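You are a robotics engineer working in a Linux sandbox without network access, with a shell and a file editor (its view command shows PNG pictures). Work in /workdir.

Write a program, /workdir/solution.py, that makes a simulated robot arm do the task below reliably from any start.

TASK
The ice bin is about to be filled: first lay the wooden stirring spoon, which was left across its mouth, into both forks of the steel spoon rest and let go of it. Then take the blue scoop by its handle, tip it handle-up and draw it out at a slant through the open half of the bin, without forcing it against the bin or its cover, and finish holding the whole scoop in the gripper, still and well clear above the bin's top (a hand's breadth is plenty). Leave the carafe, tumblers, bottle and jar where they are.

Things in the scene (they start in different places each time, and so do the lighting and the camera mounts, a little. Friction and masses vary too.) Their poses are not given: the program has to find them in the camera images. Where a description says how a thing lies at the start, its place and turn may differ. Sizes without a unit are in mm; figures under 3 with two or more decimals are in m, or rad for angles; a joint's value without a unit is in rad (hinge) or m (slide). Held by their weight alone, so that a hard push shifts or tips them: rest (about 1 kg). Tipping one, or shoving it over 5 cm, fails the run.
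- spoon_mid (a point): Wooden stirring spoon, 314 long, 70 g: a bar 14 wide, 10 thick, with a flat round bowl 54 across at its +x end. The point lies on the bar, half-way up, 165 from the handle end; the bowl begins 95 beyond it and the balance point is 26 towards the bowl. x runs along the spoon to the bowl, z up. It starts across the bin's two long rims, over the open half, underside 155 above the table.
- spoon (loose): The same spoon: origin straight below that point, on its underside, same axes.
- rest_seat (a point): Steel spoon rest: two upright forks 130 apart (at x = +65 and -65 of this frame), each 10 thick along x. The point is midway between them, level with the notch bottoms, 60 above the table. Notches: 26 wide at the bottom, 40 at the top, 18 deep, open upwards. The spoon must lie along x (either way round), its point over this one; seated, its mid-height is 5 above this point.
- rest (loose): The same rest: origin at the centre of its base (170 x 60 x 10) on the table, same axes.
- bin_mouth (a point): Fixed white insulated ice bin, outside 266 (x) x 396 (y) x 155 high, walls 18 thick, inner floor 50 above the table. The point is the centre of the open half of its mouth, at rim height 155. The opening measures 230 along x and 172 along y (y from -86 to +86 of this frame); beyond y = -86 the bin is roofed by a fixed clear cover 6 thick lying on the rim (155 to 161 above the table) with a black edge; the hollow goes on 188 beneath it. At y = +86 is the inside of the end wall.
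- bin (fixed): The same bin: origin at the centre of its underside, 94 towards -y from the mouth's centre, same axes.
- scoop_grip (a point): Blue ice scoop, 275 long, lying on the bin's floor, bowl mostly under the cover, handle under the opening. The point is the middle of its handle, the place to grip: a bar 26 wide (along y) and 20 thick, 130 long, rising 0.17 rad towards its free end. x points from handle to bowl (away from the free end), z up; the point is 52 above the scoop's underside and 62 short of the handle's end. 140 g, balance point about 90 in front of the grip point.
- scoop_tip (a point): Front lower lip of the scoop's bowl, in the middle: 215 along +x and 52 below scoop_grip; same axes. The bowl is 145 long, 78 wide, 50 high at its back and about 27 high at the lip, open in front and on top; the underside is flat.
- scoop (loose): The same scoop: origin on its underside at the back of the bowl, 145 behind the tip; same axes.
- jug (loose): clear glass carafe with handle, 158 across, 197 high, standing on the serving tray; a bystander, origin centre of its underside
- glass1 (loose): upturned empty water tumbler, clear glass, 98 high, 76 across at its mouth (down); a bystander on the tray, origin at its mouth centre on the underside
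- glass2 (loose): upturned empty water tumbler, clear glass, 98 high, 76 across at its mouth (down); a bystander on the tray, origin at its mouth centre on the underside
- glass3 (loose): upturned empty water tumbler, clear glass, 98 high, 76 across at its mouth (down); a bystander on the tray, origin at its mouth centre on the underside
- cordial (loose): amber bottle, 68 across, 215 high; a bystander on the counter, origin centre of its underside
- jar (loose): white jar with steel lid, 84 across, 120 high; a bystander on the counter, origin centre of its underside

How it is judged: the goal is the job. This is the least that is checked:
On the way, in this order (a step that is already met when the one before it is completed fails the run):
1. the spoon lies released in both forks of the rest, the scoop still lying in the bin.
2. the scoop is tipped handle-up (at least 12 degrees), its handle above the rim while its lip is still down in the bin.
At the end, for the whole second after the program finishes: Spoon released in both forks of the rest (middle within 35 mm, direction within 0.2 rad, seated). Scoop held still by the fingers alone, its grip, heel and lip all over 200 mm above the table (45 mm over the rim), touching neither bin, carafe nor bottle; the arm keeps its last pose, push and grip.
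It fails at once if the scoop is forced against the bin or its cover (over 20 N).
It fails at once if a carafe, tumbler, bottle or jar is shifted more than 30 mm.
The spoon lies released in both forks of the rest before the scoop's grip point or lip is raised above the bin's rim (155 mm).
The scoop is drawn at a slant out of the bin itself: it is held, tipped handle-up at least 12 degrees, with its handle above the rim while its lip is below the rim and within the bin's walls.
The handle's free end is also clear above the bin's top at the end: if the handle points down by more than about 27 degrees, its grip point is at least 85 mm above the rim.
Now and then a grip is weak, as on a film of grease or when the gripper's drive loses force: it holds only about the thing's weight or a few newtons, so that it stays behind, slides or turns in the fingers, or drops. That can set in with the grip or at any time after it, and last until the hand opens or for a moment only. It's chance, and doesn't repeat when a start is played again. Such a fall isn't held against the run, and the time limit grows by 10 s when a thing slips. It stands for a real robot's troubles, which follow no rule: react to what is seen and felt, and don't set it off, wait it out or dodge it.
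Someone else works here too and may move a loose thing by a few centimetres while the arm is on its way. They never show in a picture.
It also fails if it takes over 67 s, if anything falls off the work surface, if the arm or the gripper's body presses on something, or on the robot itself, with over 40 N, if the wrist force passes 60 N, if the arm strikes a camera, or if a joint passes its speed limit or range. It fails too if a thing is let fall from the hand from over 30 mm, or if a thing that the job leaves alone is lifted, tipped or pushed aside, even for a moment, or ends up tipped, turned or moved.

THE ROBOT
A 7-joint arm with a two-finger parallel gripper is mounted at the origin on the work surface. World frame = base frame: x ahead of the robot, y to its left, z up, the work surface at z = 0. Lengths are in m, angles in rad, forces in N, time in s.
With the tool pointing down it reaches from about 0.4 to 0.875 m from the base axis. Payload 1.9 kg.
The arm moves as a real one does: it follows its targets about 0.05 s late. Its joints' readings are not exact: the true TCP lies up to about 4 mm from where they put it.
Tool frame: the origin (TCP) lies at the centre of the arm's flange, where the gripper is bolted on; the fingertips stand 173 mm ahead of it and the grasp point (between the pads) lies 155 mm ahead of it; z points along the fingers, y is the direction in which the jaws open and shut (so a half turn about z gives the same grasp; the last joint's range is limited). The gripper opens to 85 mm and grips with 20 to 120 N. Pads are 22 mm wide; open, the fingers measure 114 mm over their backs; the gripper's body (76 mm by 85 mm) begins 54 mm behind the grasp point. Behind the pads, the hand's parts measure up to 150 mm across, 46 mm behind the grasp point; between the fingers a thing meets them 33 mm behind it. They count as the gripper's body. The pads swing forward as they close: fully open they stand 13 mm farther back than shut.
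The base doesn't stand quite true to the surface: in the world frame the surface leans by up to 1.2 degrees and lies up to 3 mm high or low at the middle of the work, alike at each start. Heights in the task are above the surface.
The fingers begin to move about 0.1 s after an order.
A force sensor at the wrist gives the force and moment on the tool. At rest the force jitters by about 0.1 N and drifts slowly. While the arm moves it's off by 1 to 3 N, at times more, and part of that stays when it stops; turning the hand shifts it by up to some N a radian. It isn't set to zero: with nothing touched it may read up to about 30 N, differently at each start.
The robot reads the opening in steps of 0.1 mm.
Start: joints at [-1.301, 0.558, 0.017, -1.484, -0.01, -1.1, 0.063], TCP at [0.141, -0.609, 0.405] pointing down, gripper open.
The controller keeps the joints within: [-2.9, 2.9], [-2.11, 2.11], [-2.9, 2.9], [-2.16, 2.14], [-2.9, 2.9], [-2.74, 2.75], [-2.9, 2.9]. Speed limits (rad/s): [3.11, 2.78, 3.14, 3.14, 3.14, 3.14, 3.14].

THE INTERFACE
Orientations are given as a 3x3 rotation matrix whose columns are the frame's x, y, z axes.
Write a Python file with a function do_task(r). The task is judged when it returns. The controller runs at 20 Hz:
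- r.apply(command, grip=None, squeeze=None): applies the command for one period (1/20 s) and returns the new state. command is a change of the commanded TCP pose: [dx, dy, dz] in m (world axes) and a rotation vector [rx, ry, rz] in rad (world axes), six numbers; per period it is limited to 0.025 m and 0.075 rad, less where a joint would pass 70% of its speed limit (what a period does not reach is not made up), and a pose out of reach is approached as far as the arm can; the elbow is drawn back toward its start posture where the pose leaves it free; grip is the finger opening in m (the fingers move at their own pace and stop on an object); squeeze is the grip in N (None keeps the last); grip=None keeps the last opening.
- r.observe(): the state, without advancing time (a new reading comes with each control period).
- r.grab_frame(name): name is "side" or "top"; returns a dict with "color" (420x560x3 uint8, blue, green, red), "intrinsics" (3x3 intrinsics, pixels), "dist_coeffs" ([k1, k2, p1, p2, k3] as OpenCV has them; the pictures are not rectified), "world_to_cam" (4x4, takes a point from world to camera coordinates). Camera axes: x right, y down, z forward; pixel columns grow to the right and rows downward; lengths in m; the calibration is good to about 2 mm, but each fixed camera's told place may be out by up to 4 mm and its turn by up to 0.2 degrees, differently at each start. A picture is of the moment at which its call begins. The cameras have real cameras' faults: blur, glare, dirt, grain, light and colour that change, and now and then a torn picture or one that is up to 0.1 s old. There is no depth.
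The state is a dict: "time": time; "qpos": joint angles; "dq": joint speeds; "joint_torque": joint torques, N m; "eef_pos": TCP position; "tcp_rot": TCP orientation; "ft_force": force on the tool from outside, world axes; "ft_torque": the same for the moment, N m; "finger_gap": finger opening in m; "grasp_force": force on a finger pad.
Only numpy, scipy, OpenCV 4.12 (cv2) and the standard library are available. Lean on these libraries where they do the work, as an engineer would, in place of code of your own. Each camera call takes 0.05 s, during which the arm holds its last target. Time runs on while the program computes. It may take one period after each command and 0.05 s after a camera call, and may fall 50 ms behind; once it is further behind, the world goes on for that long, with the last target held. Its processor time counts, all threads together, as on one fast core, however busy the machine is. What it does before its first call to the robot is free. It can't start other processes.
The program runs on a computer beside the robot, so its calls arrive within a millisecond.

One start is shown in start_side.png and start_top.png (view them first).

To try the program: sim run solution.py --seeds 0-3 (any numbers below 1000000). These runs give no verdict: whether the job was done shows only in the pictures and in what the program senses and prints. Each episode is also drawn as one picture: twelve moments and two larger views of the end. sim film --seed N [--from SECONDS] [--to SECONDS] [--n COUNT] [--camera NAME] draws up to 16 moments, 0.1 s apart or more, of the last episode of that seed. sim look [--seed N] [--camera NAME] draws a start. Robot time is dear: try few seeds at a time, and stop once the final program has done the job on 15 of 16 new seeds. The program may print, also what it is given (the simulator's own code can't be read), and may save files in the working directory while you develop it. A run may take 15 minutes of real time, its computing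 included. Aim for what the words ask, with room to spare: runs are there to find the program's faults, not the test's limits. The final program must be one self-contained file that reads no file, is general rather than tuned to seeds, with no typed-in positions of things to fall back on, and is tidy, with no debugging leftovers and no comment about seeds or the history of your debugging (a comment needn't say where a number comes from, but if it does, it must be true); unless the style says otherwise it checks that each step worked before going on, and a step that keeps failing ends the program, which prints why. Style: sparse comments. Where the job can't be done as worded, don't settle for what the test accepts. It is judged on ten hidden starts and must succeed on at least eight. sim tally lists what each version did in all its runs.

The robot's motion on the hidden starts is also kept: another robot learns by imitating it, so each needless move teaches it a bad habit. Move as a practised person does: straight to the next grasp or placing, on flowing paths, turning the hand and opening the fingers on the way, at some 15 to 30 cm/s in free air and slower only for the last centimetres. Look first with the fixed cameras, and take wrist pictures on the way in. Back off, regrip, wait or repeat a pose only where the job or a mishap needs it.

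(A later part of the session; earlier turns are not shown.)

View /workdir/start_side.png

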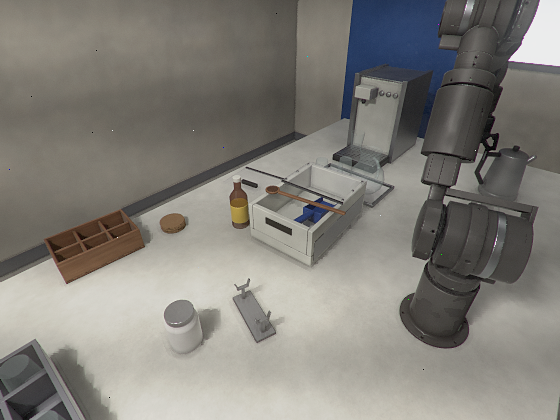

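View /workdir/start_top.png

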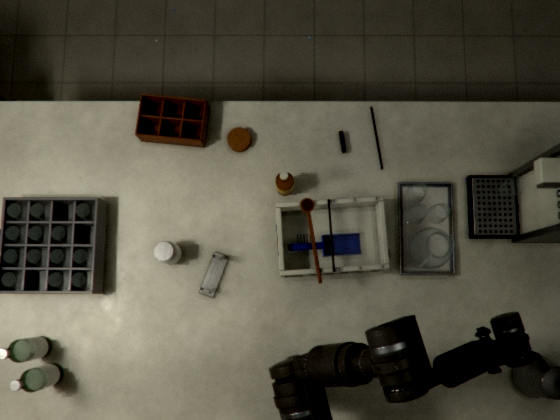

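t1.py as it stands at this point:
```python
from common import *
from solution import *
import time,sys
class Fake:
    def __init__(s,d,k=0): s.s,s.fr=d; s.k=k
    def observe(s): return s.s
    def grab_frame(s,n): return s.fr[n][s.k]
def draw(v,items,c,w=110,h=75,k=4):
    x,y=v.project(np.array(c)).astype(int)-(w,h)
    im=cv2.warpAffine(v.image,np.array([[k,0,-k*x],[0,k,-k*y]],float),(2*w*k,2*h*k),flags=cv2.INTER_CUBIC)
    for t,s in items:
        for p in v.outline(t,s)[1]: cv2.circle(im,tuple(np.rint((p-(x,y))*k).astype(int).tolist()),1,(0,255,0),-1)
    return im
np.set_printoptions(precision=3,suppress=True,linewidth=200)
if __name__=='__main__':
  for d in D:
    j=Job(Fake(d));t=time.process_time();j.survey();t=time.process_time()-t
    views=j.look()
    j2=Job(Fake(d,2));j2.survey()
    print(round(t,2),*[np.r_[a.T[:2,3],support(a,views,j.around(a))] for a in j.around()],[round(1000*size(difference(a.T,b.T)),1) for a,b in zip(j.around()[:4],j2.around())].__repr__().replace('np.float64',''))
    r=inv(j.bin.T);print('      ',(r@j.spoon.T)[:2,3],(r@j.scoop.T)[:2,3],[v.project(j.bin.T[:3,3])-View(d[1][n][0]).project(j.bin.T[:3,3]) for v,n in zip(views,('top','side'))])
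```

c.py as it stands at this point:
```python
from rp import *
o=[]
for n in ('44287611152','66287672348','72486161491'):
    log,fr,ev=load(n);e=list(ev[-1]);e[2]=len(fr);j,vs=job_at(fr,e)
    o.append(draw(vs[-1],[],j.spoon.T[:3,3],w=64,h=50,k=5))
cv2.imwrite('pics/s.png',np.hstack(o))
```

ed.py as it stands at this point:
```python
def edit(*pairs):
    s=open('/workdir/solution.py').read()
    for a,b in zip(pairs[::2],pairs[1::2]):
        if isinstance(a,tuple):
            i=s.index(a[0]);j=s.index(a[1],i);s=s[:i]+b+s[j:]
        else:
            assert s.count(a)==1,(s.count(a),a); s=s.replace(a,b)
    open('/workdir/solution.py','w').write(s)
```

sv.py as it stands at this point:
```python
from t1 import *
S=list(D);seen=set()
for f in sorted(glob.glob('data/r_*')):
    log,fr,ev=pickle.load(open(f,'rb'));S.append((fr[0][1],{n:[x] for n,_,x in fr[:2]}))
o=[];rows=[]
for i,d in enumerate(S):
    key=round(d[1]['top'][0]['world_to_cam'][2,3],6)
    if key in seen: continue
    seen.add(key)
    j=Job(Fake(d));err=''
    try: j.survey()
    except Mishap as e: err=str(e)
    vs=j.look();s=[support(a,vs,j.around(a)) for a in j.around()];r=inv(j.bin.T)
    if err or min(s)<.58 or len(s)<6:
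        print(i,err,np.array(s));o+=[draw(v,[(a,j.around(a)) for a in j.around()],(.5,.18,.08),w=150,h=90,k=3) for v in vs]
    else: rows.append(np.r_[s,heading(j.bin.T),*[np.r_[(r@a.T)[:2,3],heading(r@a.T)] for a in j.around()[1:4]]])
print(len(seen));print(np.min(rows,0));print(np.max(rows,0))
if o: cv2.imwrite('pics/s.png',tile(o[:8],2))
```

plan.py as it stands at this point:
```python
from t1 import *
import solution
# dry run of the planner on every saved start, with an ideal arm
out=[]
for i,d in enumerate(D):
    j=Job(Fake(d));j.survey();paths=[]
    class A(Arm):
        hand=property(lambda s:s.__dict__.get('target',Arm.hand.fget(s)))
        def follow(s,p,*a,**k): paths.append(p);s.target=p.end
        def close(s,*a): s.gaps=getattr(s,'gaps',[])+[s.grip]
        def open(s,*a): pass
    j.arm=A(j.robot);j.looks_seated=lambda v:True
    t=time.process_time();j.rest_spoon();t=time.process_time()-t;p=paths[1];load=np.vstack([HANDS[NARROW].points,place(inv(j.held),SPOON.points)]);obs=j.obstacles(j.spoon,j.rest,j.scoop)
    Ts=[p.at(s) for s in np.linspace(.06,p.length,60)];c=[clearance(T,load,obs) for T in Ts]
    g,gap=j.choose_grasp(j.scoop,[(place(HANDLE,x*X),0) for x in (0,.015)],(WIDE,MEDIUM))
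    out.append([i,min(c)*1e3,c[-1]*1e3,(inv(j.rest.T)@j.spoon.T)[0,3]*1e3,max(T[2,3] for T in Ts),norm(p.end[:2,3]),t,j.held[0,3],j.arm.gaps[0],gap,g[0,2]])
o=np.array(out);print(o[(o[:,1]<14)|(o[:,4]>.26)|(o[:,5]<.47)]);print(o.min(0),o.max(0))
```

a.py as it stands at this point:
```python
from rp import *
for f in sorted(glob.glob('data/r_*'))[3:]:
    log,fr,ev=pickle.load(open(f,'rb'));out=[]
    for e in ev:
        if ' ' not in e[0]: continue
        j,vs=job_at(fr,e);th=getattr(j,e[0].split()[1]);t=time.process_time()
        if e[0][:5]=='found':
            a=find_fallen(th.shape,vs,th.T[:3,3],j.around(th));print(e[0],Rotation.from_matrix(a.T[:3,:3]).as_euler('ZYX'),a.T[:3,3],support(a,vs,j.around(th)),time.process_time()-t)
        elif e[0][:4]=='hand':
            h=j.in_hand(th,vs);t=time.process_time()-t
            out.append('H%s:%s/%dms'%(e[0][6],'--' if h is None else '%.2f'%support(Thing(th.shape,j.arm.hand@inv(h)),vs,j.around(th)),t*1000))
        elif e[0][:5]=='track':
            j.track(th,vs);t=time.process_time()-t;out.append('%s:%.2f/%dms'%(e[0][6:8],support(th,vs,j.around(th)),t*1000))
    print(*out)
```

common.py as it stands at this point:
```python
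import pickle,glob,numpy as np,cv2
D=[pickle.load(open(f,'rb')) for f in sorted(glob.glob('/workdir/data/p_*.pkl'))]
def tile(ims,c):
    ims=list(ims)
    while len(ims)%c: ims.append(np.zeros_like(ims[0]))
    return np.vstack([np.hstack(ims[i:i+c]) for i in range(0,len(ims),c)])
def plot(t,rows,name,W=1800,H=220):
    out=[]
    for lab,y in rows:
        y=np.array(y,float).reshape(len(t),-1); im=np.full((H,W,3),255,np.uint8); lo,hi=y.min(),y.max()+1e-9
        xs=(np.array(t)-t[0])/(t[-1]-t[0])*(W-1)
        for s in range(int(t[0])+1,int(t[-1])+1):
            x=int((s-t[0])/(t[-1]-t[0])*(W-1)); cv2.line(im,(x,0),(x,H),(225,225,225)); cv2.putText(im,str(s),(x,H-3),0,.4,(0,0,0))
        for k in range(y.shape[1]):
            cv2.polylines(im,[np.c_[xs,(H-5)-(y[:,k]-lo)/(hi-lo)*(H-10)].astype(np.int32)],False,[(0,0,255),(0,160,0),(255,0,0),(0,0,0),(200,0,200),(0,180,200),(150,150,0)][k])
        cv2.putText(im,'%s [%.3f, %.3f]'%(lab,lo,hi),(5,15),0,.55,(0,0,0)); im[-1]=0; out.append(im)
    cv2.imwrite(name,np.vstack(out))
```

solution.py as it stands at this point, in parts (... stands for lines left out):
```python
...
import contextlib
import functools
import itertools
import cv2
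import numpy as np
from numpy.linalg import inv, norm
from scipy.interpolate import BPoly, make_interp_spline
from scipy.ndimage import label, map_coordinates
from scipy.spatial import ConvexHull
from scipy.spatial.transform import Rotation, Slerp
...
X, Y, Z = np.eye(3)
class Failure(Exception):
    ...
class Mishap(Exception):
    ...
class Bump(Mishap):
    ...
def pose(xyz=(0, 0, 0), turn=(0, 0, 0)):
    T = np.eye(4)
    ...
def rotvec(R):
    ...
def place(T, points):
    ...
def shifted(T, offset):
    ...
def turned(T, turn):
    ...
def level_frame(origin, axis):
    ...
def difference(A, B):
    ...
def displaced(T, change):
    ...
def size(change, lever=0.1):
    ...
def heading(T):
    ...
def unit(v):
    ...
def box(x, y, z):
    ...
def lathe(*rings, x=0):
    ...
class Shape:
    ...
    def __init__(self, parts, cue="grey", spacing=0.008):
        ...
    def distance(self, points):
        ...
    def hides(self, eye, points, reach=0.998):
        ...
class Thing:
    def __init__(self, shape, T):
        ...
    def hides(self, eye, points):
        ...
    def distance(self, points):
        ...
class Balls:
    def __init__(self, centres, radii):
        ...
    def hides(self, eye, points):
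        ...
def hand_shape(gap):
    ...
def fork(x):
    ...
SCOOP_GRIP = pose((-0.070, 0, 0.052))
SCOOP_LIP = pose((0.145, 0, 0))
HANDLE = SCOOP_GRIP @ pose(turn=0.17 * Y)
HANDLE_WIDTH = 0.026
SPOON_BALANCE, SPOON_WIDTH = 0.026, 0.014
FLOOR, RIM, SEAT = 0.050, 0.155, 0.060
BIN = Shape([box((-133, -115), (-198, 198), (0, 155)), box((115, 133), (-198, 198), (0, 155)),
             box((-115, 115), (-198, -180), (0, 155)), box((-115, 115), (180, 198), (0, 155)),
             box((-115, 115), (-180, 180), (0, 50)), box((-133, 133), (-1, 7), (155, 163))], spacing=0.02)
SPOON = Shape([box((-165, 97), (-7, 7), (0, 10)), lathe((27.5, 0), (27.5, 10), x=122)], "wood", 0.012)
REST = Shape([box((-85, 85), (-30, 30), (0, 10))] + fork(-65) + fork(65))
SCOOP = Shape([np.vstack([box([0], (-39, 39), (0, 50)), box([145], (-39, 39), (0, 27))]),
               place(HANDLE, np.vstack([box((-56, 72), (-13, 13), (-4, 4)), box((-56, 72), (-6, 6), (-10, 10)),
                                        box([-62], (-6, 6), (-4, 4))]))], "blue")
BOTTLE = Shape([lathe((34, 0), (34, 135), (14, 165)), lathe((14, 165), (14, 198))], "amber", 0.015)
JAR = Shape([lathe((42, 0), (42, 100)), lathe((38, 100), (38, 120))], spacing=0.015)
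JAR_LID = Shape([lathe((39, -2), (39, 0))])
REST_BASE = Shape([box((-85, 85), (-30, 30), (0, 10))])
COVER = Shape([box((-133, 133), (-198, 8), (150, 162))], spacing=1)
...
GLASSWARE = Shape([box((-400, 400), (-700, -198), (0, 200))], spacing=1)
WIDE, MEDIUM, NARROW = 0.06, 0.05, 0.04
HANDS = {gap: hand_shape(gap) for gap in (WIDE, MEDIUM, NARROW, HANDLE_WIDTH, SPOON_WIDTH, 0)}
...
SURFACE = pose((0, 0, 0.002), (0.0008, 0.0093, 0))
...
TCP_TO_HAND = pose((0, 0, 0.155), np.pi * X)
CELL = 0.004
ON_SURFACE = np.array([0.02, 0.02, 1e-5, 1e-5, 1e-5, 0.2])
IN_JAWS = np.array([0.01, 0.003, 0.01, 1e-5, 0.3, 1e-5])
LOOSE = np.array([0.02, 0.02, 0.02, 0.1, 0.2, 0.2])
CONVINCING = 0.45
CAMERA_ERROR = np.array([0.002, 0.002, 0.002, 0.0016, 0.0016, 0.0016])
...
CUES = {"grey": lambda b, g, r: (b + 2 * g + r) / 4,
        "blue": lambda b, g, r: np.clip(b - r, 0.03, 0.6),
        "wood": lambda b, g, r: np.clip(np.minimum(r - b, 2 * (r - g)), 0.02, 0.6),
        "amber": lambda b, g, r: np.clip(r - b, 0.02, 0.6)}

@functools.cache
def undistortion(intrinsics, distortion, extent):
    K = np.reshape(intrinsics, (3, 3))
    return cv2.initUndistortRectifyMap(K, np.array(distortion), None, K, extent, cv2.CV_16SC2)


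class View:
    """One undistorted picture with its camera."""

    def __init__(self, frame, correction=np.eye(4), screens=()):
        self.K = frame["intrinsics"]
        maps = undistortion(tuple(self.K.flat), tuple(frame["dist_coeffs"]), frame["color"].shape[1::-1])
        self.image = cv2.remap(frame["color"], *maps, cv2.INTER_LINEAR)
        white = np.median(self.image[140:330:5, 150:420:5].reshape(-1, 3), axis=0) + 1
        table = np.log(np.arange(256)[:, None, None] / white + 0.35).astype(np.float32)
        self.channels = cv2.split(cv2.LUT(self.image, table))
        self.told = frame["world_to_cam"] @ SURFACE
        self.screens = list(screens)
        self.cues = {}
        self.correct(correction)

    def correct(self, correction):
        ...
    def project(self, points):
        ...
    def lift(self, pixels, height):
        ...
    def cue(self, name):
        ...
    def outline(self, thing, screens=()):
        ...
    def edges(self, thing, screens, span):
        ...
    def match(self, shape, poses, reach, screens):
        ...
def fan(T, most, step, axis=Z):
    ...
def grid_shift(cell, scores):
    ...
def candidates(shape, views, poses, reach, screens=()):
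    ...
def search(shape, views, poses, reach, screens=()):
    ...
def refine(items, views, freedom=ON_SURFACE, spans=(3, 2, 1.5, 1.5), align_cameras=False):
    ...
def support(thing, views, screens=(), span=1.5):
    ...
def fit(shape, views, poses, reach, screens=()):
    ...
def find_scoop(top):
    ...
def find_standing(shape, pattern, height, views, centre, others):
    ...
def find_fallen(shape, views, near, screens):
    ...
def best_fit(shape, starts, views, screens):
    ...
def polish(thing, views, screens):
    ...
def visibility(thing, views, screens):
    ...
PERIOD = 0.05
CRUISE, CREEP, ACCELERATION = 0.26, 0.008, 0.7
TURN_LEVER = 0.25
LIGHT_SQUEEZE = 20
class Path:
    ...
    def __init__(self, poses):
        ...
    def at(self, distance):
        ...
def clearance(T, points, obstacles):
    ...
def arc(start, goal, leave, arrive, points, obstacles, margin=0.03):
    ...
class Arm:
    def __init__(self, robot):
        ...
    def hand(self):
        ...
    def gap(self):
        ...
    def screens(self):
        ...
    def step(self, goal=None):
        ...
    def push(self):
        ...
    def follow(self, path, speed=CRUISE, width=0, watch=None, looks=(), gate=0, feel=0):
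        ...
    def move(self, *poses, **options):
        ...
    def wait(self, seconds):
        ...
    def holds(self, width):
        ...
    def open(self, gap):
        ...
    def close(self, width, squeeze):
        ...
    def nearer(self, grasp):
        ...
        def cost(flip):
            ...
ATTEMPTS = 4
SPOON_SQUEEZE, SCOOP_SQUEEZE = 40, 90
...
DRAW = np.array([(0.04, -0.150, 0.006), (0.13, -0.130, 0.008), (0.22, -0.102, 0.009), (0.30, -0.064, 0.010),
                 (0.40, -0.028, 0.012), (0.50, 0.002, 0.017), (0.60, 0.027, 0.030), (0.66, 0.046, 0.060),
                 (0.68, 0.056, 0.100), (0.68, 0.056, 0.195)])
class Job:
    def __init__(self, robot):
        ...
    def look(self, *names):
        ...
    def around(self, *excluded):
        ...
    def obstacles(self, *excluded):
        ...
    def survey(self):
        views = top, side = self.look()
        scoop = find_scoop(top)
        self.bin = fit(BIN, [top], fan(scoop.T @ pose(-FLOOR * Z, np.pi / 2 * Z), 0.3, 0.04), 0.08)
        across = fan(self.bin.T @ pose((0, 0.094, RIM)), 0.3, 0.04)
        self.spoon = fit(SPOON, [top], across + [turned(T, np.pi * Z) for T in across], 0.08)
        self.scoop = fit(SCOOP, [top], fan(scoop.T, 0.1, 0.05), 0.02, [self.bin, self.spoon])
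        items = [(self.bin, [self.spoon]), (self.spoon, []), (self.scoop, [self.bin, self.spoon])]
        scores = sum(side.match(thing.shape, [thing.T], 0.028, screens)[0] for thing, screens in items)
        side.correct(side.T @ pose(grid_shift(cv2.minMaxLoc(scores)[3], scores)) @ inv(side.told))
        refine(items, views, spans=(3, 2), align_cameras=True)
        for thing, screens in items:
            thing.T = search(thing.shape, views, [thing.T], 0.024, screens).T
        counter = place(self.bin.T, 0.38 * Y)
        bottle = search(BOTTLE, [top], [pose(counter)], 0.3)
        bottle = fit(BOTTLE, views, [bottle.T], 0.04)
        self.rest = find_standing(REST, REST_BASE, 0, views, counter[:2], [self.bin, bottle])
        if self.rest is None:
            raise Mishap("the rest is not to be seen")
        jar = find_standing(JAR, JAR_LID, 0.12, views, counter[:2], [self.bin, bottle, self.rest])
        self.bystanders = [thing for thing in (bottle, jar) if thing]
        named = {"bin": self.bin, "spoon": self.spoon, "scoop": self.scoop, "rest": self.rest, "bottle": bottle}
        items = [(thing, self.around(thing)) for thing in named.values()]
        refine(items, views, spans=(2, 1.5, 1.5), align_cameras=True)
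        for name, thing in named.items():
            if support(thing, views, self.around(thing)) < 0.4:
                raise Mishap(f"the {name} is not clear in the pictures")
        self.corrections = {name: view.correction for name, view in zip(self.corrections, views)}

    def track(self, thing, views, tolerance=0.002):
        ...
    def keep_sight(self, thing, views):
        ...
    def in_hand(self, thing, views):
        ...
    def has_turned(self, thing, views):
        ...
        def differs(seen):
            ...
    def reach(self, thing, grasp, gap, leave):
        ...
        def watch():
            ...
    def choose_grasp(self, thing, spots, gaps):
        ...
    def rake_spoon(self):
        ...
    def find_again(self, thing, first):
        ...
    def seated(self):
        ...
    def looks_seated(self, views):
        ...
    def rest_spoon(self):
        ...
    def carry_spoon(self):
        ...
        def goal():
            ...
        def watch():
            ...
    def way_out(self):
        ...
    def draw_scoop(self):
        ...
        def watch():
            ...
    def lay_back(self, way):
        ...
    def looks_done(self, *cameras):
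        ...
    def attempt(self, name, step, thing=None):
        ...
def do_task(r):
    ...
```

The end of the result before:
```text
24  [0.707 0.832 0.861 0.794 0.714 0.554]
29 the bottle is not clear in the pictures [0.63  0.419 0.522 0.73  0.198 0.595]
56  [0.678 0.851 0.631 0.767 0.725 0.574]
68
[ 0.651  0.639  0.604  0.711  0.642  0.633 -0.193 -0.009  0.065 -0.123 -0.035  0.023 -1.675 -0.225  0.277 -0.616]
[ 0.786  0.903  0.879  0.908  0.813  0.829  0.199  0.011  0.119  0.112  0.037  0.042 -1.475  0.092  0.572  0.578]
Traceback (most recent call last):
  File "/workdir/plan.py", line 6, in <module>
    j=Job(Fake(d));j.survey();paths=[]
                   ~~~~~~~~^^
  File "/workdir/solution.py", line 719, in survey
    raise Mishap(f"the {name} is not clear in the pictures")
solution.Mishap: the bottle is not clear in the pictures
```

```bash
cd /workdir; cat > c.py <<'E'
from t1 import *
o=[]
for i in (29,16,5,2):
    v=View(D[i][1]['top'][0]);sl=np.s_[140:330,140:420]
    print(np.median(v.image[140:330:5, 150:420:5].reshape(-1, 3), axis=0))
    o+=[v.image[sl]]+[cv2.cvtColor(np.uint8(v.cue(c)[sl]*420),cv2.COLOR_GRAY2BGR) for c in ('blue','wood','amber')]
cv2.imwrite('pics/t.png',cv2.resize(tile(o,4),None,fx=1.7,fy=1.7))
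E
python3 c.py
```

View /workdir/pics/t.png

```text
[ 48.  80. 117.]
[104. 130. 161.]
[ 71.  89. 107.]
[ 77.  95. 103.]
```

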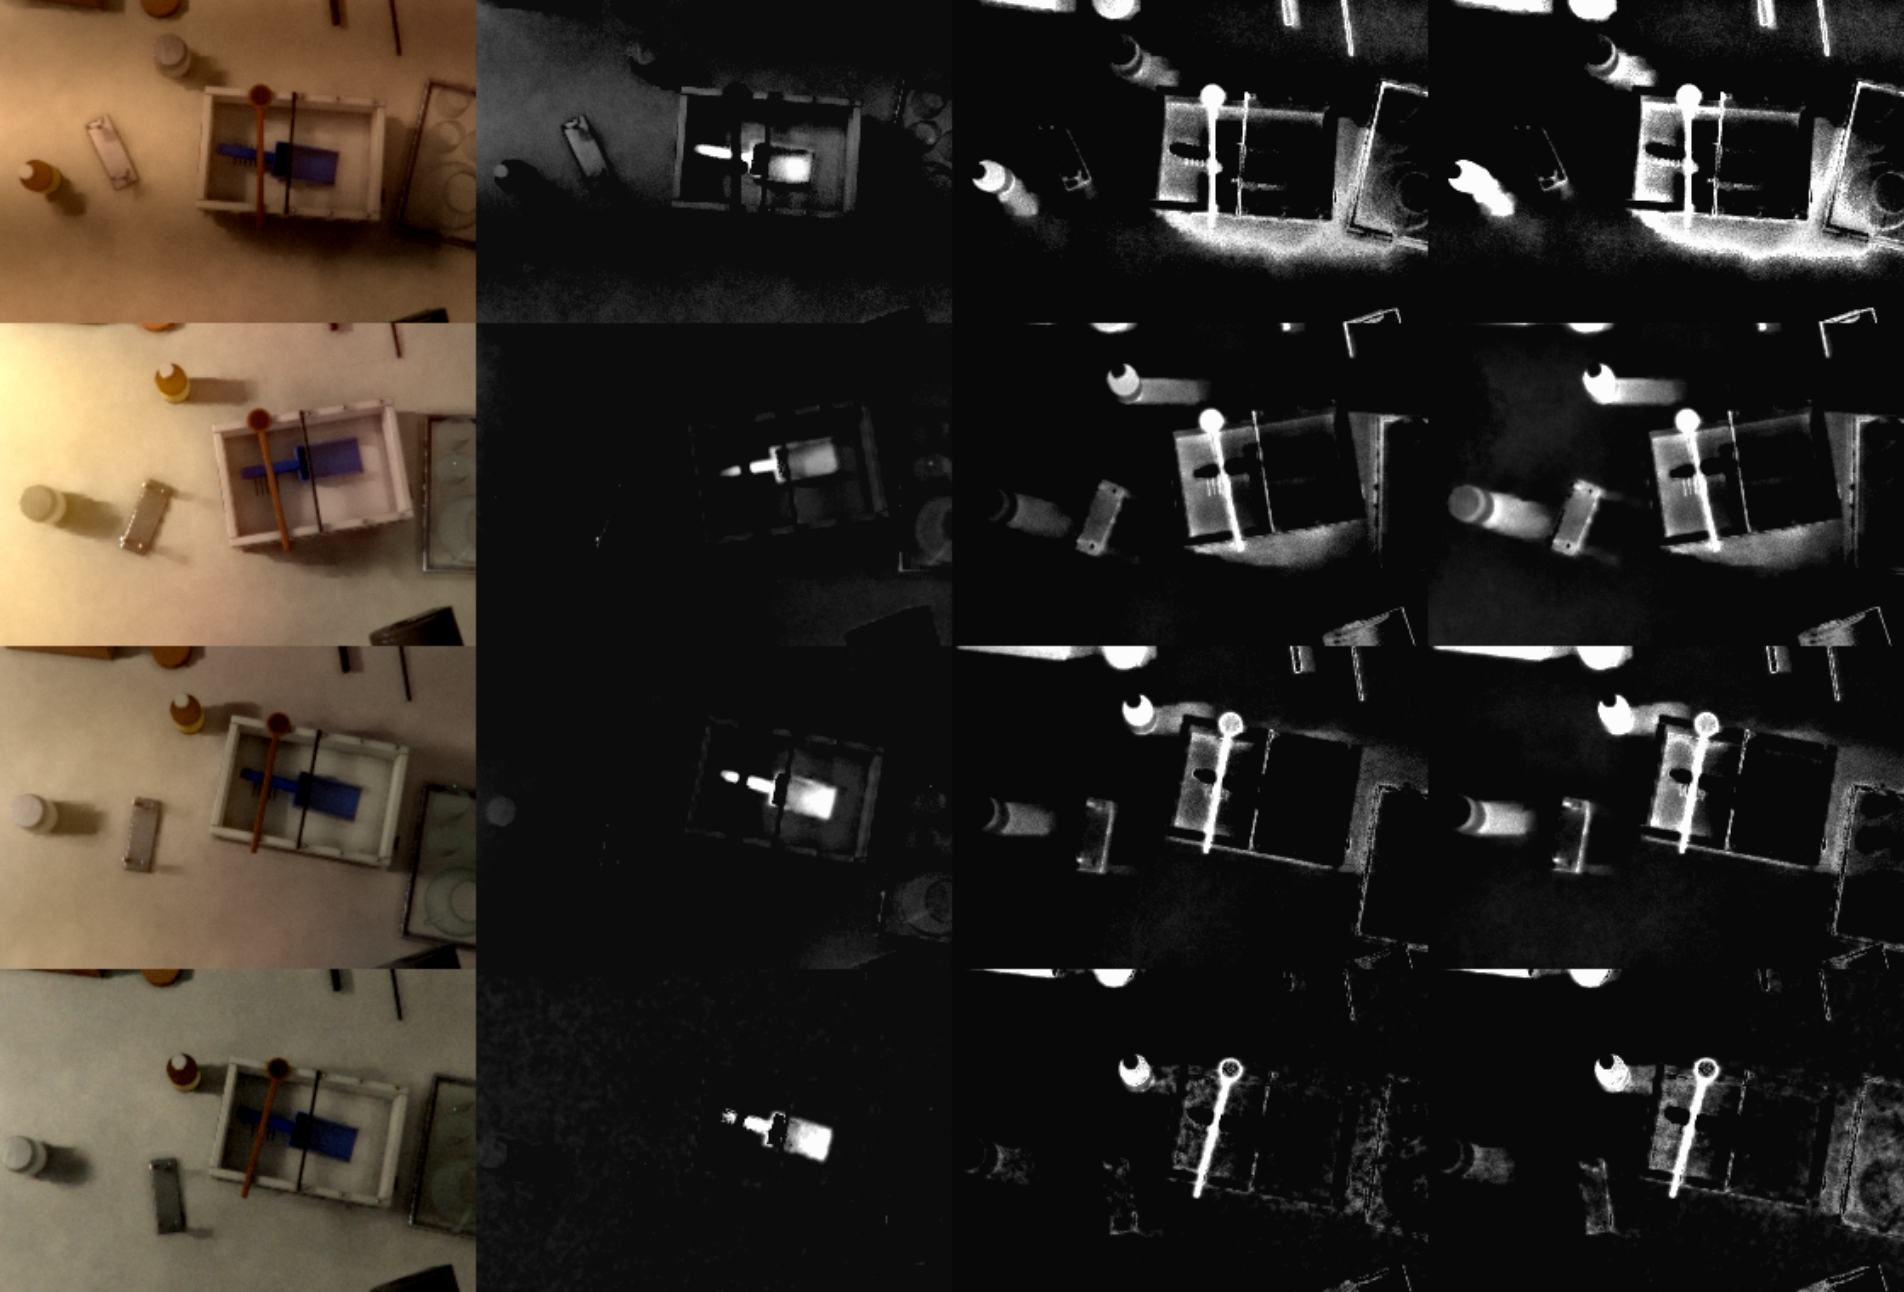

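```bash
cd /workdir; python3 - <<'E'
from ed import edit
edit(("        white = np.median","        self.told ="),"        self.channels = balanced_logs(self.image)\n",
"class View:",'''def balanced_logs(image):
    """Logarithms of the channels, matched in gain and offset so that the counter is grey in light and shade."""
    sample = image[140:330:4, 150:420:4].reshape(-1, 3)
    unclipped = sample[(sample.min(axis=1) > 3) & (sample.max(axis=1) < 250)]
    levels = np.percentile(unclipped if len(unclipped) > 500 else sample, (6, 12, 25, 50, 75, 90), axis=0)
    gain = np.clip((levels[:, 1].std() + 1) / (levels.std(axis=0) + 1), 0.6, 1.6)
    table = (np.arange(256)[:, None, None] - levels.mean(axis=0)) * gain + levels[:, 1].mean()
    table = np.clip(table, table[0].max(), table[-1].min()) / (np.median(sample[:, 1]) + 1)
    return cv2.split(cv2.LUT(image, np.log(table + 0.35).astype(np.float32)))


class View:''',
'''        bottle = search(BOTTLE, [top], [pose(counter)], 0.3)
        bottle = fit(BOTTLE, views, [bottle.T], 0.04)
''','''        spots = itertools.islice(candidates(BOTTLE, [top], [pose(counter)], 0.32), 3)
        bottle = max((fit(BOTTLE, views, [spot.T], 0.04) for spot in spots), key=lambda thing: support(thing, views))
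''')
E
python3 c.py; export OMP_NUM_THREADS=1; python3 sv.py; python3 plan.py; python3 a.py > o.txt; grep found o.txt; for k in sp re sc Hc; do echo $k; grep -o "$k:[0-9.]*" o.txt | sort | head -12 | tr '\n' ' '; done
```

View /workdir/pics/t.png

```text
[ 48.  80. 117.]
[104. 130. 161.]
[ 71.  89. 107.]
[ 77.  95. 103.]
24  [0.709 0.826 0.873 0.796 0.734 0.557]
56  [0.668 0.838 0.762 0.734 0.68  0.537]
68
[ 0.648  0.713  0.707  0.702  0.645  0.622 -0.193 -0.009  0.064 -0.123 -0.035  0.024 -1.681 -0.225  0.274 -0.615]
[ 0.783  0.886  0.883  0.906  0.807  0.828  0.199  0.011  0.119  0.113  0.038  0.042 -1.467  0.091  0.572  0.575]
[[  0.     31.862  38.109   0.      0.293   0.599   0.047   0.026   0.05    0.06    0.   ]
 [ 11.     31.515  31.658   0.      0.293   0.582   0.045   0.026   0.05    0.06    0.   ]
 [ 12.     39.235  70.524   0.      0.288   0.681   0.051   0.026   0.05    0.06    0.   ]
 [ 15.     36.111  41.819  -0.      0.288   0.716   0.048   0.026   0.05    0.06   -0.   ]
 [ 18.     43.909  70.329   0.      0.293   0.706   0.049   0.026   0.05    0.06   -0.   ]
 [ 25.     23.708  23.708   0.      0.312   0.666   0.052   0.026   0.05    0.06    0.   ]
 [ 26.     36.483  86.762  -0.      0.288   0.7     0.049   0.026   0.05    0.06    0.   ]
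 [ 32.      7.226   7.226 -25.      0.27    0.694   0.045   0.026   0.05    0.06   -0.   ]
 [ 35.     20.5    20.5     0.      0.293   0.691   0.048   0.026   0.05    0.06   -0.   ]
 [ 36.     12.661  13.529 -25.      0.275   0.664   0.041   0.026   0.05    0.06   -0.   ]
 [ 37.     37.942 101.796   0.      0.27    0.63    0.037   0.026   0.05    0.06   -0.   ]
 [ 42.     44.115  49.882   0.      0.237   0.469   0.022   0.026   0.05    0.06   -0.   ]
 [ 45.     45.354  55.856  -0.      0.293   0.651   0.05    0.026   0.05    0.06    0.   ]
 [ 46.     11.742  15.328 -25.      0.2     0.464   0.019   0.026   0.05    0.06    0.   ]
 [ 47.     10.263  10.263 -25.      0.214   0.586   0.021   0.026   0.05    0.06   -0.   ]
 [ 50.     39.433  48.186   0.      0.288   0.63    0.047   0.026   0.05    0.06    0.   ]]
[  0.      7.226   7.226 -25.      0.197   0.464   0.013   0.026   0.05    0.05   -0.   ] [ 56.     45.354 132.551   0.      0.312   0.716   0.052   0.026   0.05    0.06    0.   ]
found spoon [0.064 0.022 0.   ] [0.454 0.219 0.003] 0.6791637412685655 0.33062764599999994
found scoop [-1.892  0.276  0.   ] [0.519 0.004 0.083] 0.7634524697043517 0.356378785
found scoop [-1.731  0.453  0.   ] [ 0.522 -0.022  0.109] 0.6346699925271012 0.37242314600000004
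found scoop [-1.748  0.031  0.   ] [ 0.548 -0.018  0.05 ] 0.7891204912452987 0.3673599730000001
found spoon [-0.177  0.01  -0.   ] [0.56  0.103 0.156] 0.8550871203477513 0.3165467639999999
found spoon [ 0.181  0.026 -0.   ] [0.554 0.25  0.062] 0.6954428801119101 0.7743958849999988
found spoon [ 0.212 -0.017  0.   ] [0.565 0.246 0.05 ] 0.7441190840609183 0.7820902309999997
found scoop [-1.382  0.321 -0.   ] [0.53  0.008 0.094] 0.7890494352266748 0.35209073099999877
found spoon [-0.145  0.51   0.   ] [0.506 0.059 0.101] 0.6972964272691097 0.30639618599999885
found spoon [-0.048 -0.006 -0.   ] [0.535 0.104 0.001] 0.8647719186038698 0.334289987
found spoon [-0.16   0.005  0.   ] [ 0.514  0.186 -0.001] 0.8799215713922398 0.3216913380000008
found spoon [ 0.025 -0.003  0.   ] [0.479 0.203 0.002] 0.8632419094631925 0.3270722709999987
found spoon [-0.12   0.457 -0.   ] [0.51  0.06  0.107] 0.676794911028314 0.3116522799999988
found spoon [-0.16   0.006  0.   ] [ 0.514  0.186 -0.   ] 0.8788433480521727 0.32591913099999914
found spoon [-0.028 -0.013  0.   ] [0.534 0.107 0.   ] 0.8663765717872276 0.325398869999999
found spoon [-0.012 -0.009 -0.   ] [0.535 0.124 0.001] 0.8709395919631944 0.321169587
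sp
sp:0.00 sp:0.00 sp:0.00 sp:0.00 sp:0.00 sp:0.01 sp:0.01 sp:0.01 sp:0.02 sp:0.49 sp:0.58 sp:0.59 re
re:0.61 re:0.72 re:0.72 re:0.73 re:0.73 re:0.73 re:0.73 re:0.74 re:0.74 re:0.75 re:0.75 re:0.76 sc
sc:0.09 sc:0.15 sc:0.56 sc:0.59 sc:0.63 sc:0.63 sc:0.64 sc:0.64 sc:0.65 sc:0.65 sc:0.66 sc:0.66 Hc
Hc: Hc: Hc: Hc:0.53 Hc:0.59 Hc:0.62 Hc:0.62 Hc:0.65 Hc:0.66 Hc:0.67 Hc:0.67 Hc:0.68
```

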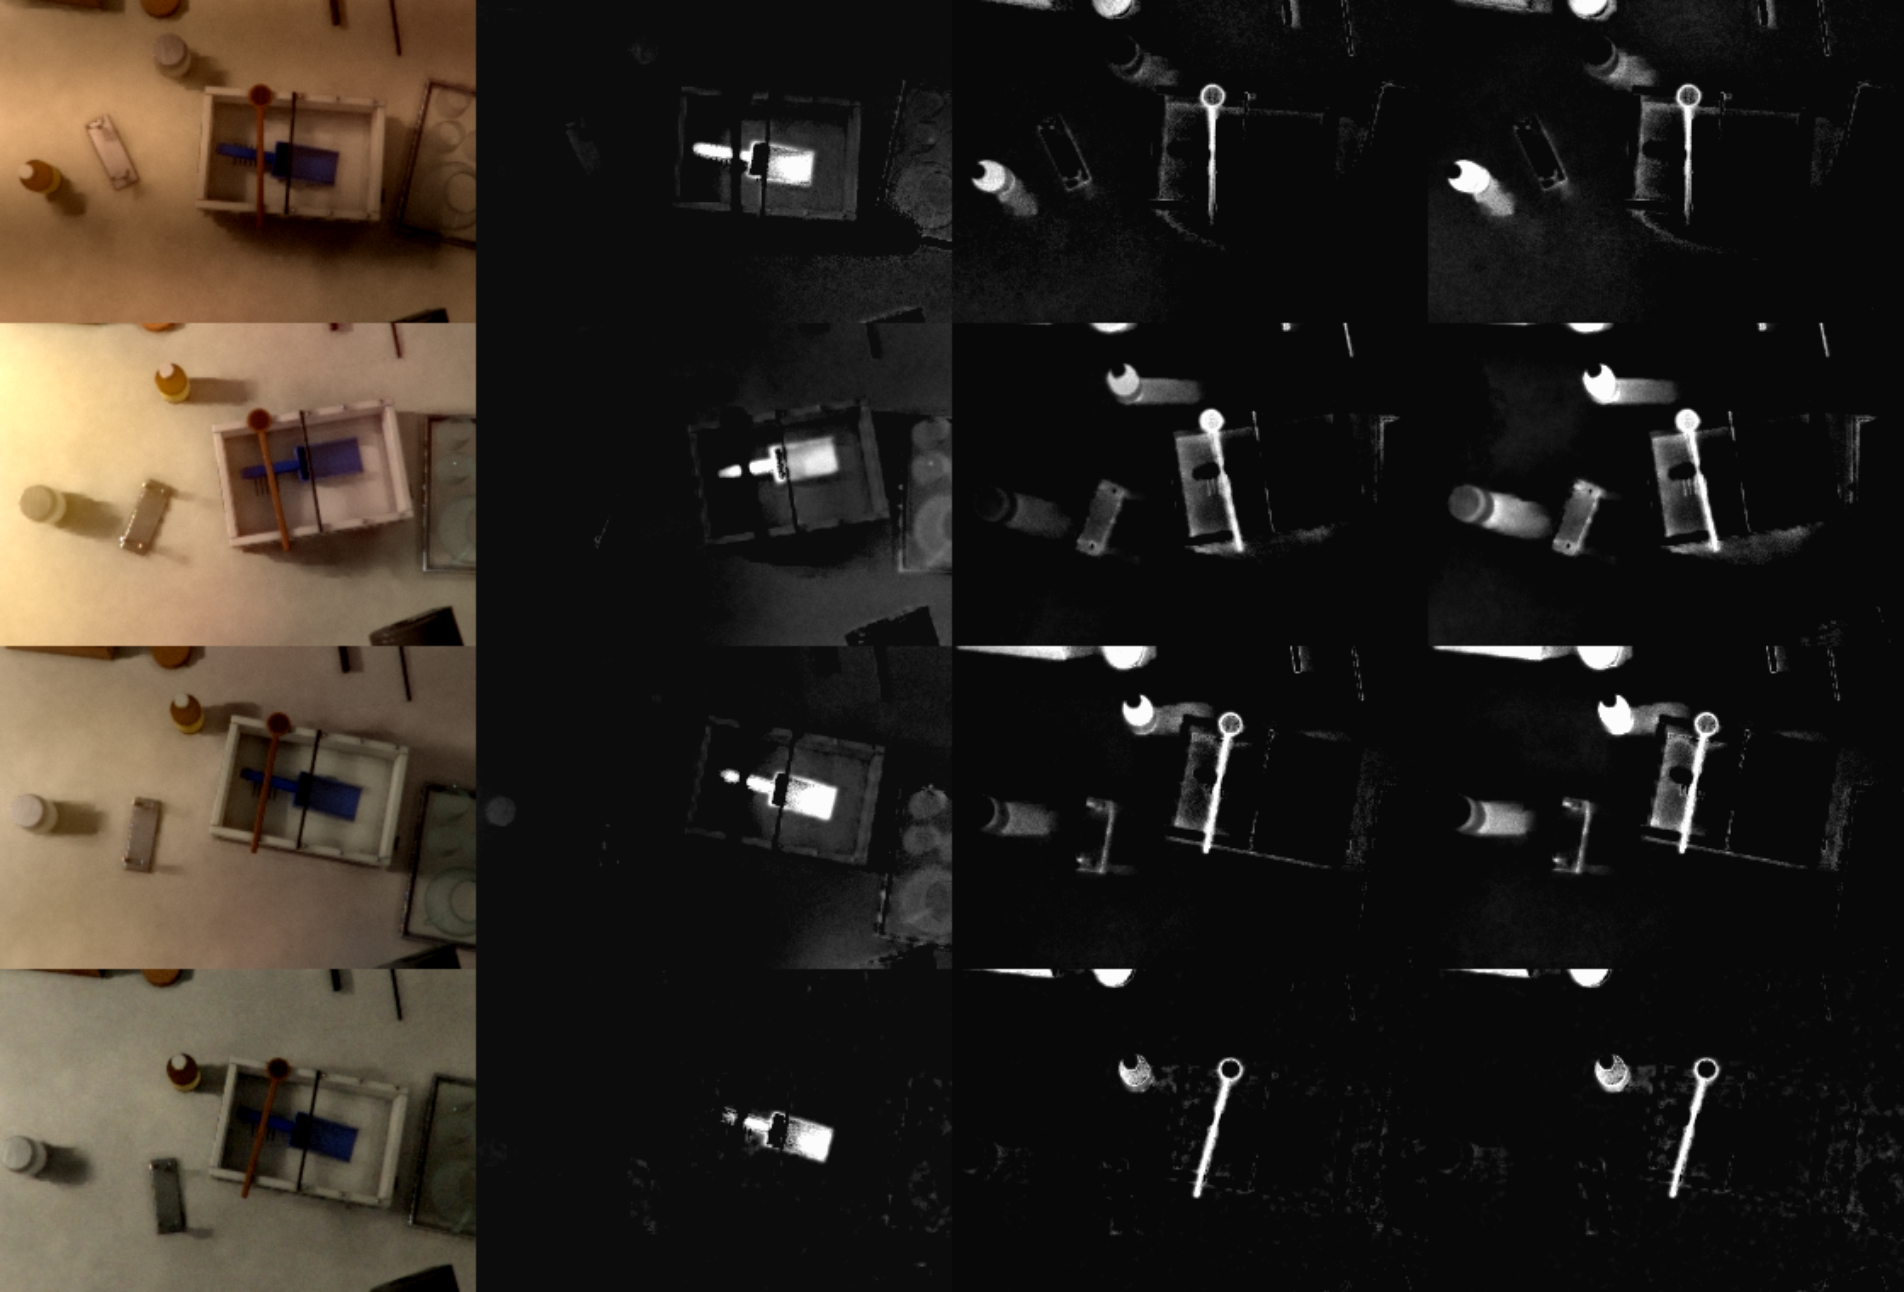

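```bash
cd /workdir; awk 'length>120' solution.py; sim run solution.py --seeds 103 | grep -v printed; sim run solution.py --seeds 300-307 | grep -v -e printed -e drawn
```

```text
seed 103: ran (14.04 s, 0.44 s of it while the program computed)
  peaks (forces smoothed over 0.04 s; joint_speed as a share of its limit): {'wrist_N': 10.05, 'joint_speed': 0.44}; upsets: ['rest was moved 18 mm at 5.3 s']
    done: the spoon lies in its rest and the scoop is held above the bin
seed 103 drawn, picture: /workdir/pics/film_104_103.png
1 run
seed 300: ran (14.87 s, 0.47 s of it while the program computed)
  peaks (forces smoothed over 0.04 s; joint_speed as a share of its limit): {'wrist_N': 11.28, 'joint_speed': 0.25}; upsets: ['rest was moved 15 mm at 5.8 s']
    done: the spoon lies in its rest and the scoop is held above the bin
seed 301: ran (15.44 s, 0.44 s of it while the program computed)
  peaks (forces smoothed over 0.04 s; joint_speed as a share of its limit): {'wrist_N': 9.74, 'joint_speed': 0.26}; upsets: ['rest was moved 23 mm at 6.3 s']
    done: the spoon lies in its rest and the scoop is held above the bin
seed 302: ran (15.5 s, 0.45 s of it while the program computed)
  peaks (forces smoothed over 0.04 s; joint_speed as a share of its limit): {'wrist_N': 9.46, 'joint_speed': 0.29}; upsets: ['rest was moved 35 mm at 6.5 s']
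    done: the spoon lies in its rest and the scoop is held above the bin
seed 303: ran (14.32 s, 0.47 s of it while the program computed)
  peaks (forces smoothed over 0.04 s; joint_speed as a share of its limit): {'wrist_N': 11.65, 'joint_speed': 0.5}
    done: the spoon lies in its rest and the scoop is held above the bin
seed 304: ran (14.78 s, 0.38 s of it while the program computed)
  peaks (forces smoothed over 0.04 s; joint_speed as a share of its limit): {'wrist_N': 10.75, 'joint_speed': 0.28}
    done: the spoon lies in its rest and the scoop is held above the bin
seed 305: ran (14.37 s, 0.42 s of it while the program computed)
  peaks (forces smoothed over 0.04 s; joint_speed as a share of its limit): {'wrist_N': 10.52, 'joint_speed': 0.29}; upsets: ['rest was moved 32 mm at 5.3 s']
    done: the spoon lies in its rest and the scoop is held above the bin
seed 306: ran (14.19 s, 0.54 s of it while the program computed)
  peaks (forces smoothed over 0.04 s; joint_speed as a share of its limit): {'wrist_N': 4.51, 'joint_speed': 0.46}; upsets: ['rest was moved 31 mm at 5.1 s']
    done: the spoon lies in its rest and the scoop is held above the bin
seed 307: ran (14.32 s, 0.42 s of it while the program computed)
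  peaks (forces smoothed over 0.04 s; joint_speed as a share of its limit): {'wrist_N': 4.98, 'joint_speed': 0.26}
    done: the spoon lies in its rest and the scoop is held above the bin
8 run
```

```bash
cd /workdir; sim run solution.py --seeds 308-315 | grep -v -e printed -e drawn; sim tally | tail -4 | cut -c1-260; python3 -c "
from common import *
cv2.imwrite('pics/t.png',tile([cv2.resize(cv2.imread(glob.glob('pics/film_*_%d.png'%s)[0])[775:1075,730:1050],None,fx=1.55,fy=1.55,interpolation=cv2.INTER_CUBIC) for s in range(300,316)],4))"
```

View /workdir/pics/t.png

```text
seed 308: ran (14.82 s, 0.42 s of it while the program computed)
  peaks (forces smoothed over 0.04 s; joint_speed as a share of its limit): {'wrist_N': 9.73, 'joint_speed': 0.57}; upsets: ['rest was moved 21 mm at 5.6 s']
    done: the spoon lies in its rest and the scoop is held above the bin
seed 309: ran (14.48 s, 0.43 s of it while the program computed)
  peaks (forces smoothed over 0.04 s; joint_speed as a share of its limit): {'wrist_N': 8.12, 'joint_speed': 0.52}
    done: the spoon lies in its rest and the scoop is held above the bin
seed 310: ran (14.9 s, 0.45 s of it while the program computed)
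  peaks (forces smoothed over 0.04 s; joint_speed as a share of its limit): {'wrist_N': 9.13, 'joint_speed': 0.26}
    done: the spoon lies in its rest and the scoop is held above the bin
seed 311: ran (15.21 s, 0.46 s of it while the program computed)
  peaks (forces smoothed over 0.04 s; joint_speed as a share of its limit): {'wrist_N': 8.08, 'joint_speed': 0.49}
    done: the spoon lies in its rest and the scoop is held above the bin
seed 312: ran (14.5 s, 0.45 s of it while the program computed)
  peaks (forces smoothed over 0.04 s; joint_speed as a share of its limit): {'wrist_N': 10.55, 'joint_speed': 0.39}; upsets: ['rest was moved 31 mm at 5.7 s']
    done: the spoon lies in its rest and the scoop is held above the bin
seed 313: ran (14.44 s, 0.49 s of it while the program computed)
  peaks (forces smoothed over 0.04 s; joint_speed as a share of its limit): {'wrist_N': 10.31, 'joint_speed': 0.52}; upsets: ['rest was moved 16 mm at 5.3 s']
    done: the spoon lies in its rest and the scoop is held above the bin
seed 314: ran (15.7 s, 0.45 s of it while the program computed)
  peaks (forces smoothed over 0.04 s; joint_speed as a share of its limit): {'wrist_N': 9.77, 'joint_speed': 0.42}; upsets: ['rest was moved 18 mm at 6.6 s']
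    done: the spoon lies in its rest and the scoop is held above the bin
seed 315: ran (15.48 s, 0.43 s of it while the program computed)
  peaks (forces smoothed over 0.04 s; joint_speed as a share of its limit): {'wrist_N': 12.51, 'joint_speed': 0.25}
    done: the spoon lies in its rest and the scoop is held above the bin
8 run
version 20, dev.py: 2 runs, on seeds 5,18; peak wrist force 12 N, highest fall 0 mm, largest shift of a thing to be left alone 0 mm
version 21, solution.py: 8 runs, on seeds 100-107; peak wrist force 12 N, highest fall 0 mm, largest shift of a thing to be left alone 0 mm
version 22, probe.py: 41 runs, on seeds 103,200-239; peak wrist force 0 N, highest fall 0 mm, largest shift of a thing to be left alone 0 mm
version 23, solution.py as it stands: 17 runs, on seeds 103,300-315; peak wrist force 12 N, highest fall 0 mm, largest shift of a thing to be left alone 0 mm
```

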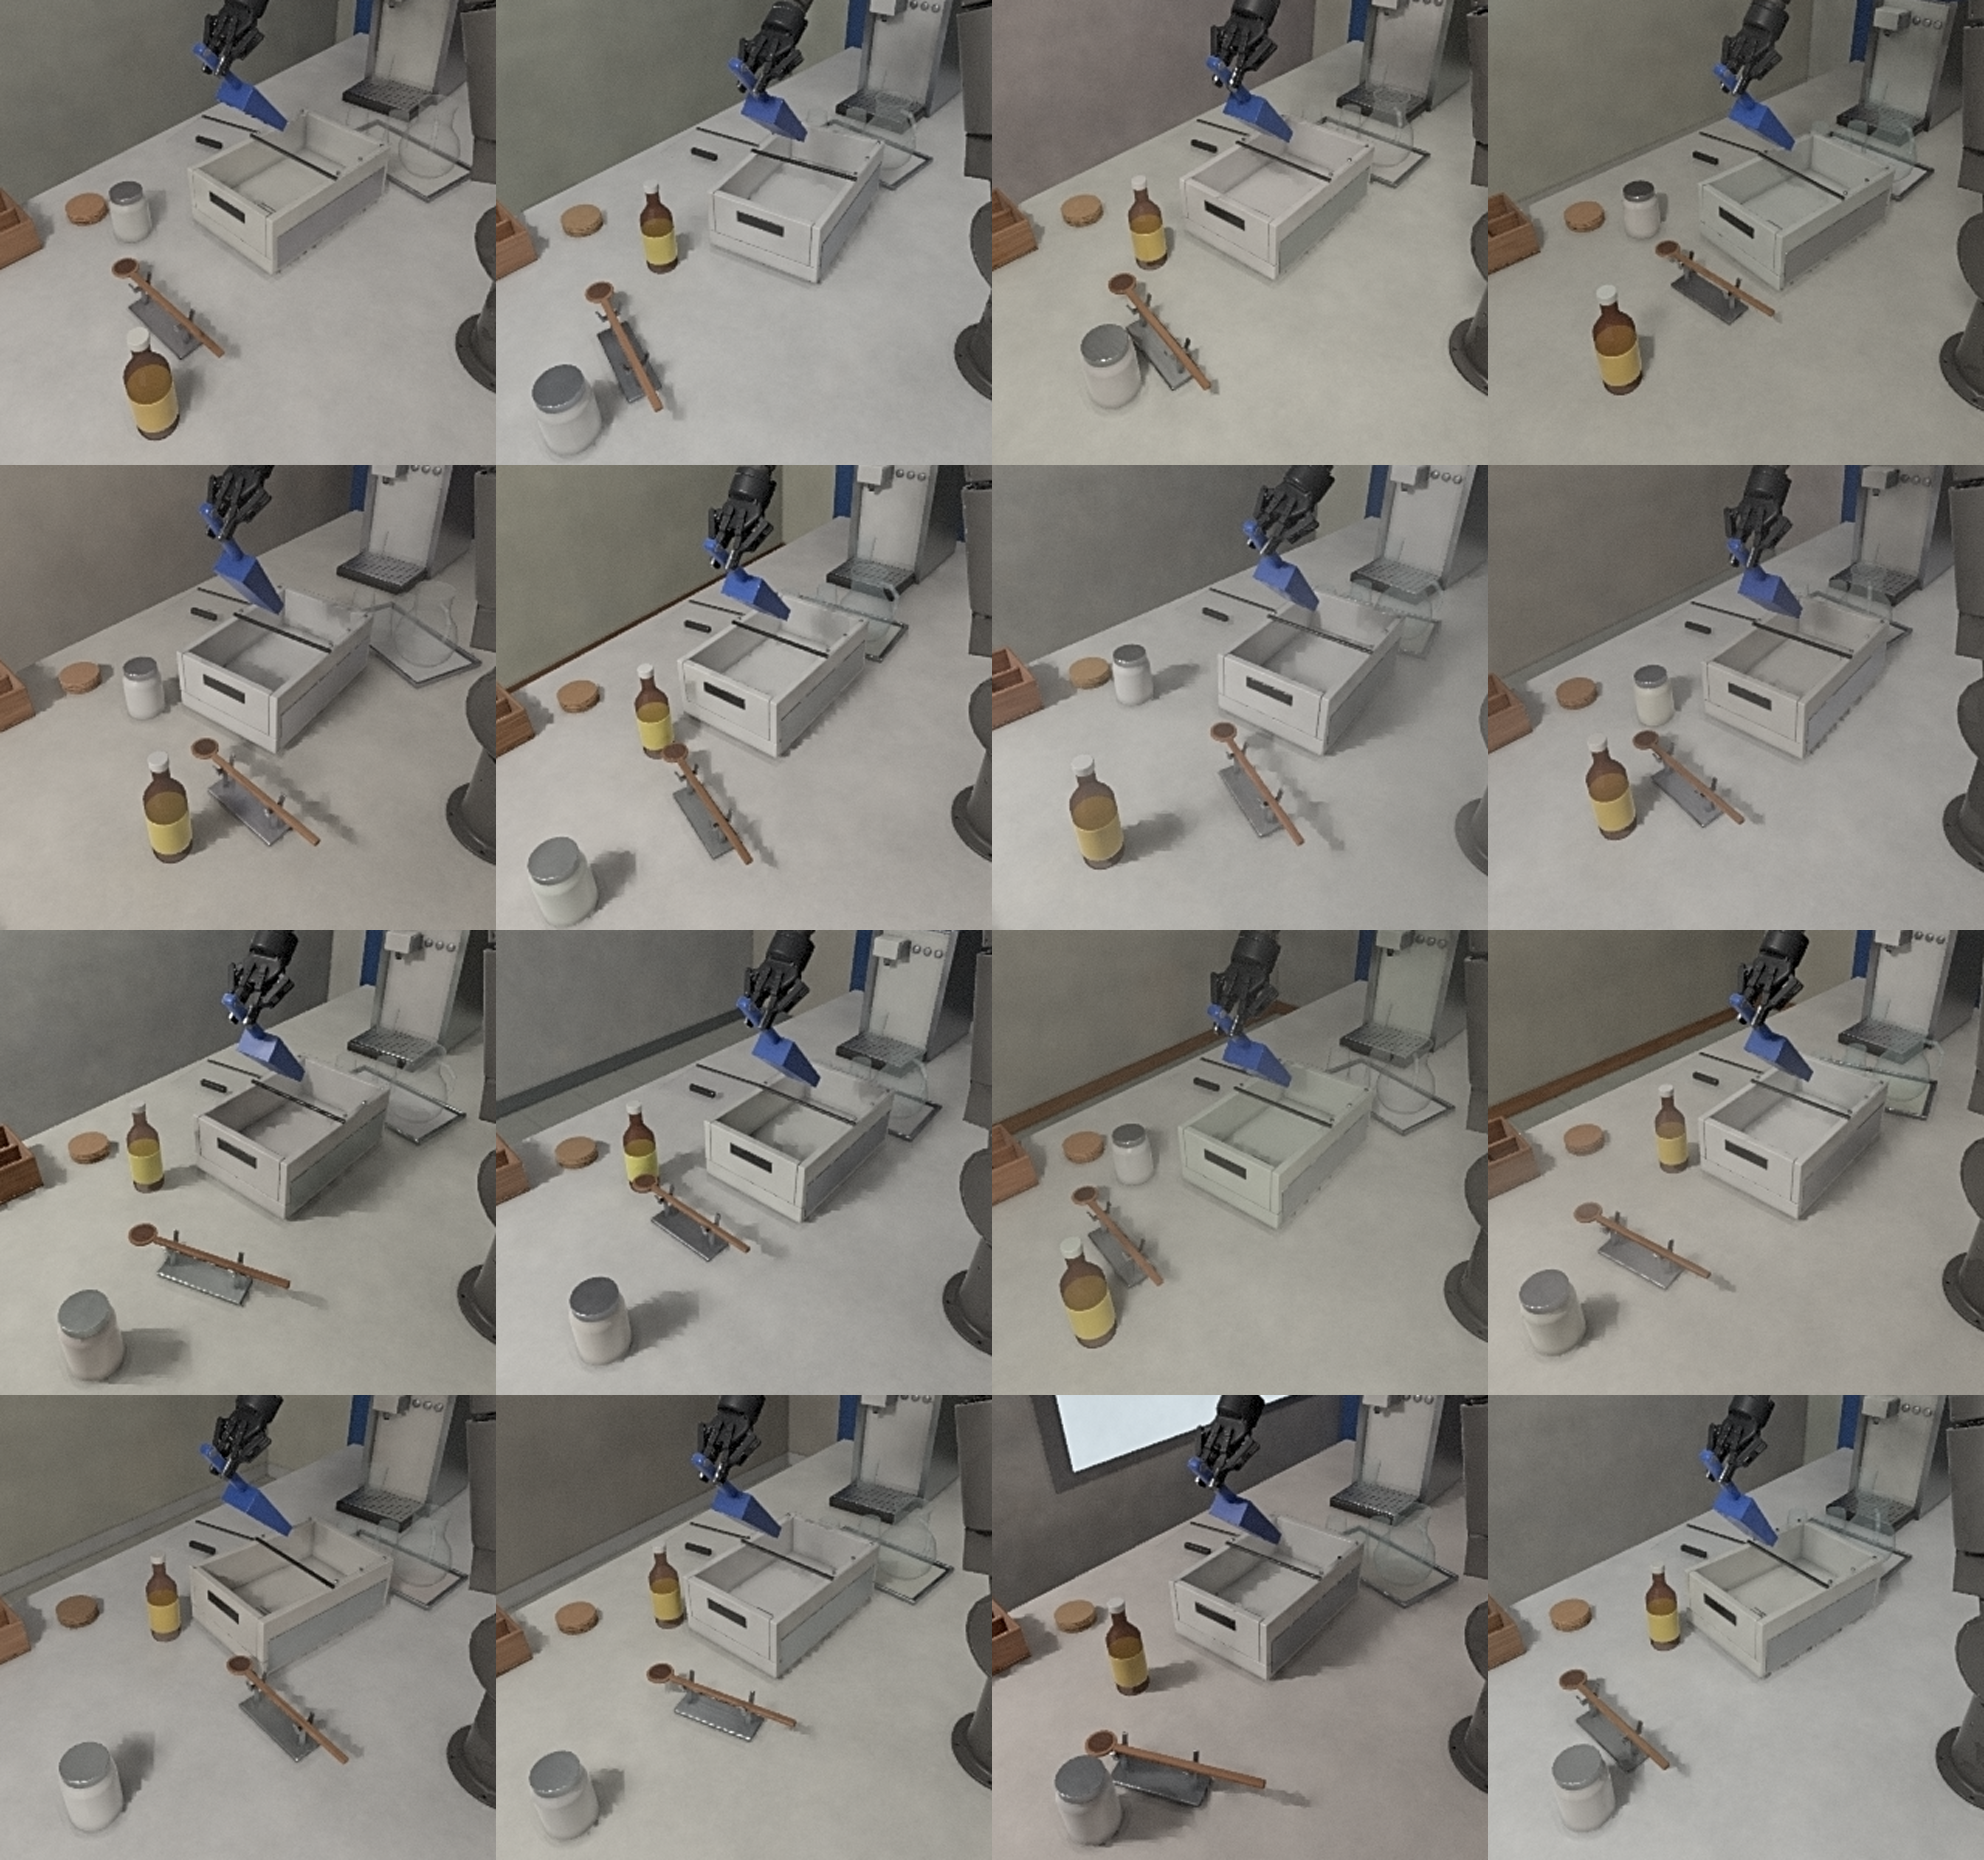

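```bash
cd /workdir; mkdir -p scratch; for f in *.py *.sh o.txt data; do [ $f != solution.py ] && mv $f scratch/; done; grep -nE "^(import|from)|seed|pickle|[^.]open\(" solution.py; python3 -c "
import re;s=open('solution.py').read()
print('unused:',[n for n in set(re.findall(r'(?:def|class) (\w+)',s)+re.findall(r'\b[A-Z][A-Z_]{2,}\b',s)) if len(re.findall(r'\b'+n+r'\b',s))<2 and 'cv2.'+n not in s])"; sim tally | tail -1
```

```text
5:import contextlib
6:import functools
7:import itertools
9:import cv2
10:import numpy as np
11:from numpy.linalg import inv, norm
12:from scipy.interpolate import BPoly, make_interp_spline
13:from scipy.ndimage import label, map_coordinates
14:from scipy.spatial import ConvexHull
15:from scipy.spatial.transform import Rotation, Slerp
636:    def open(self, gap):
unused: ['do_task']
version 23, solution.py as it stands: 17 runs, on seeds 103,300-315; peak wrist force 12 N, highest fall 0 mm, largest shift of a thing to be left alone 0 mm
```

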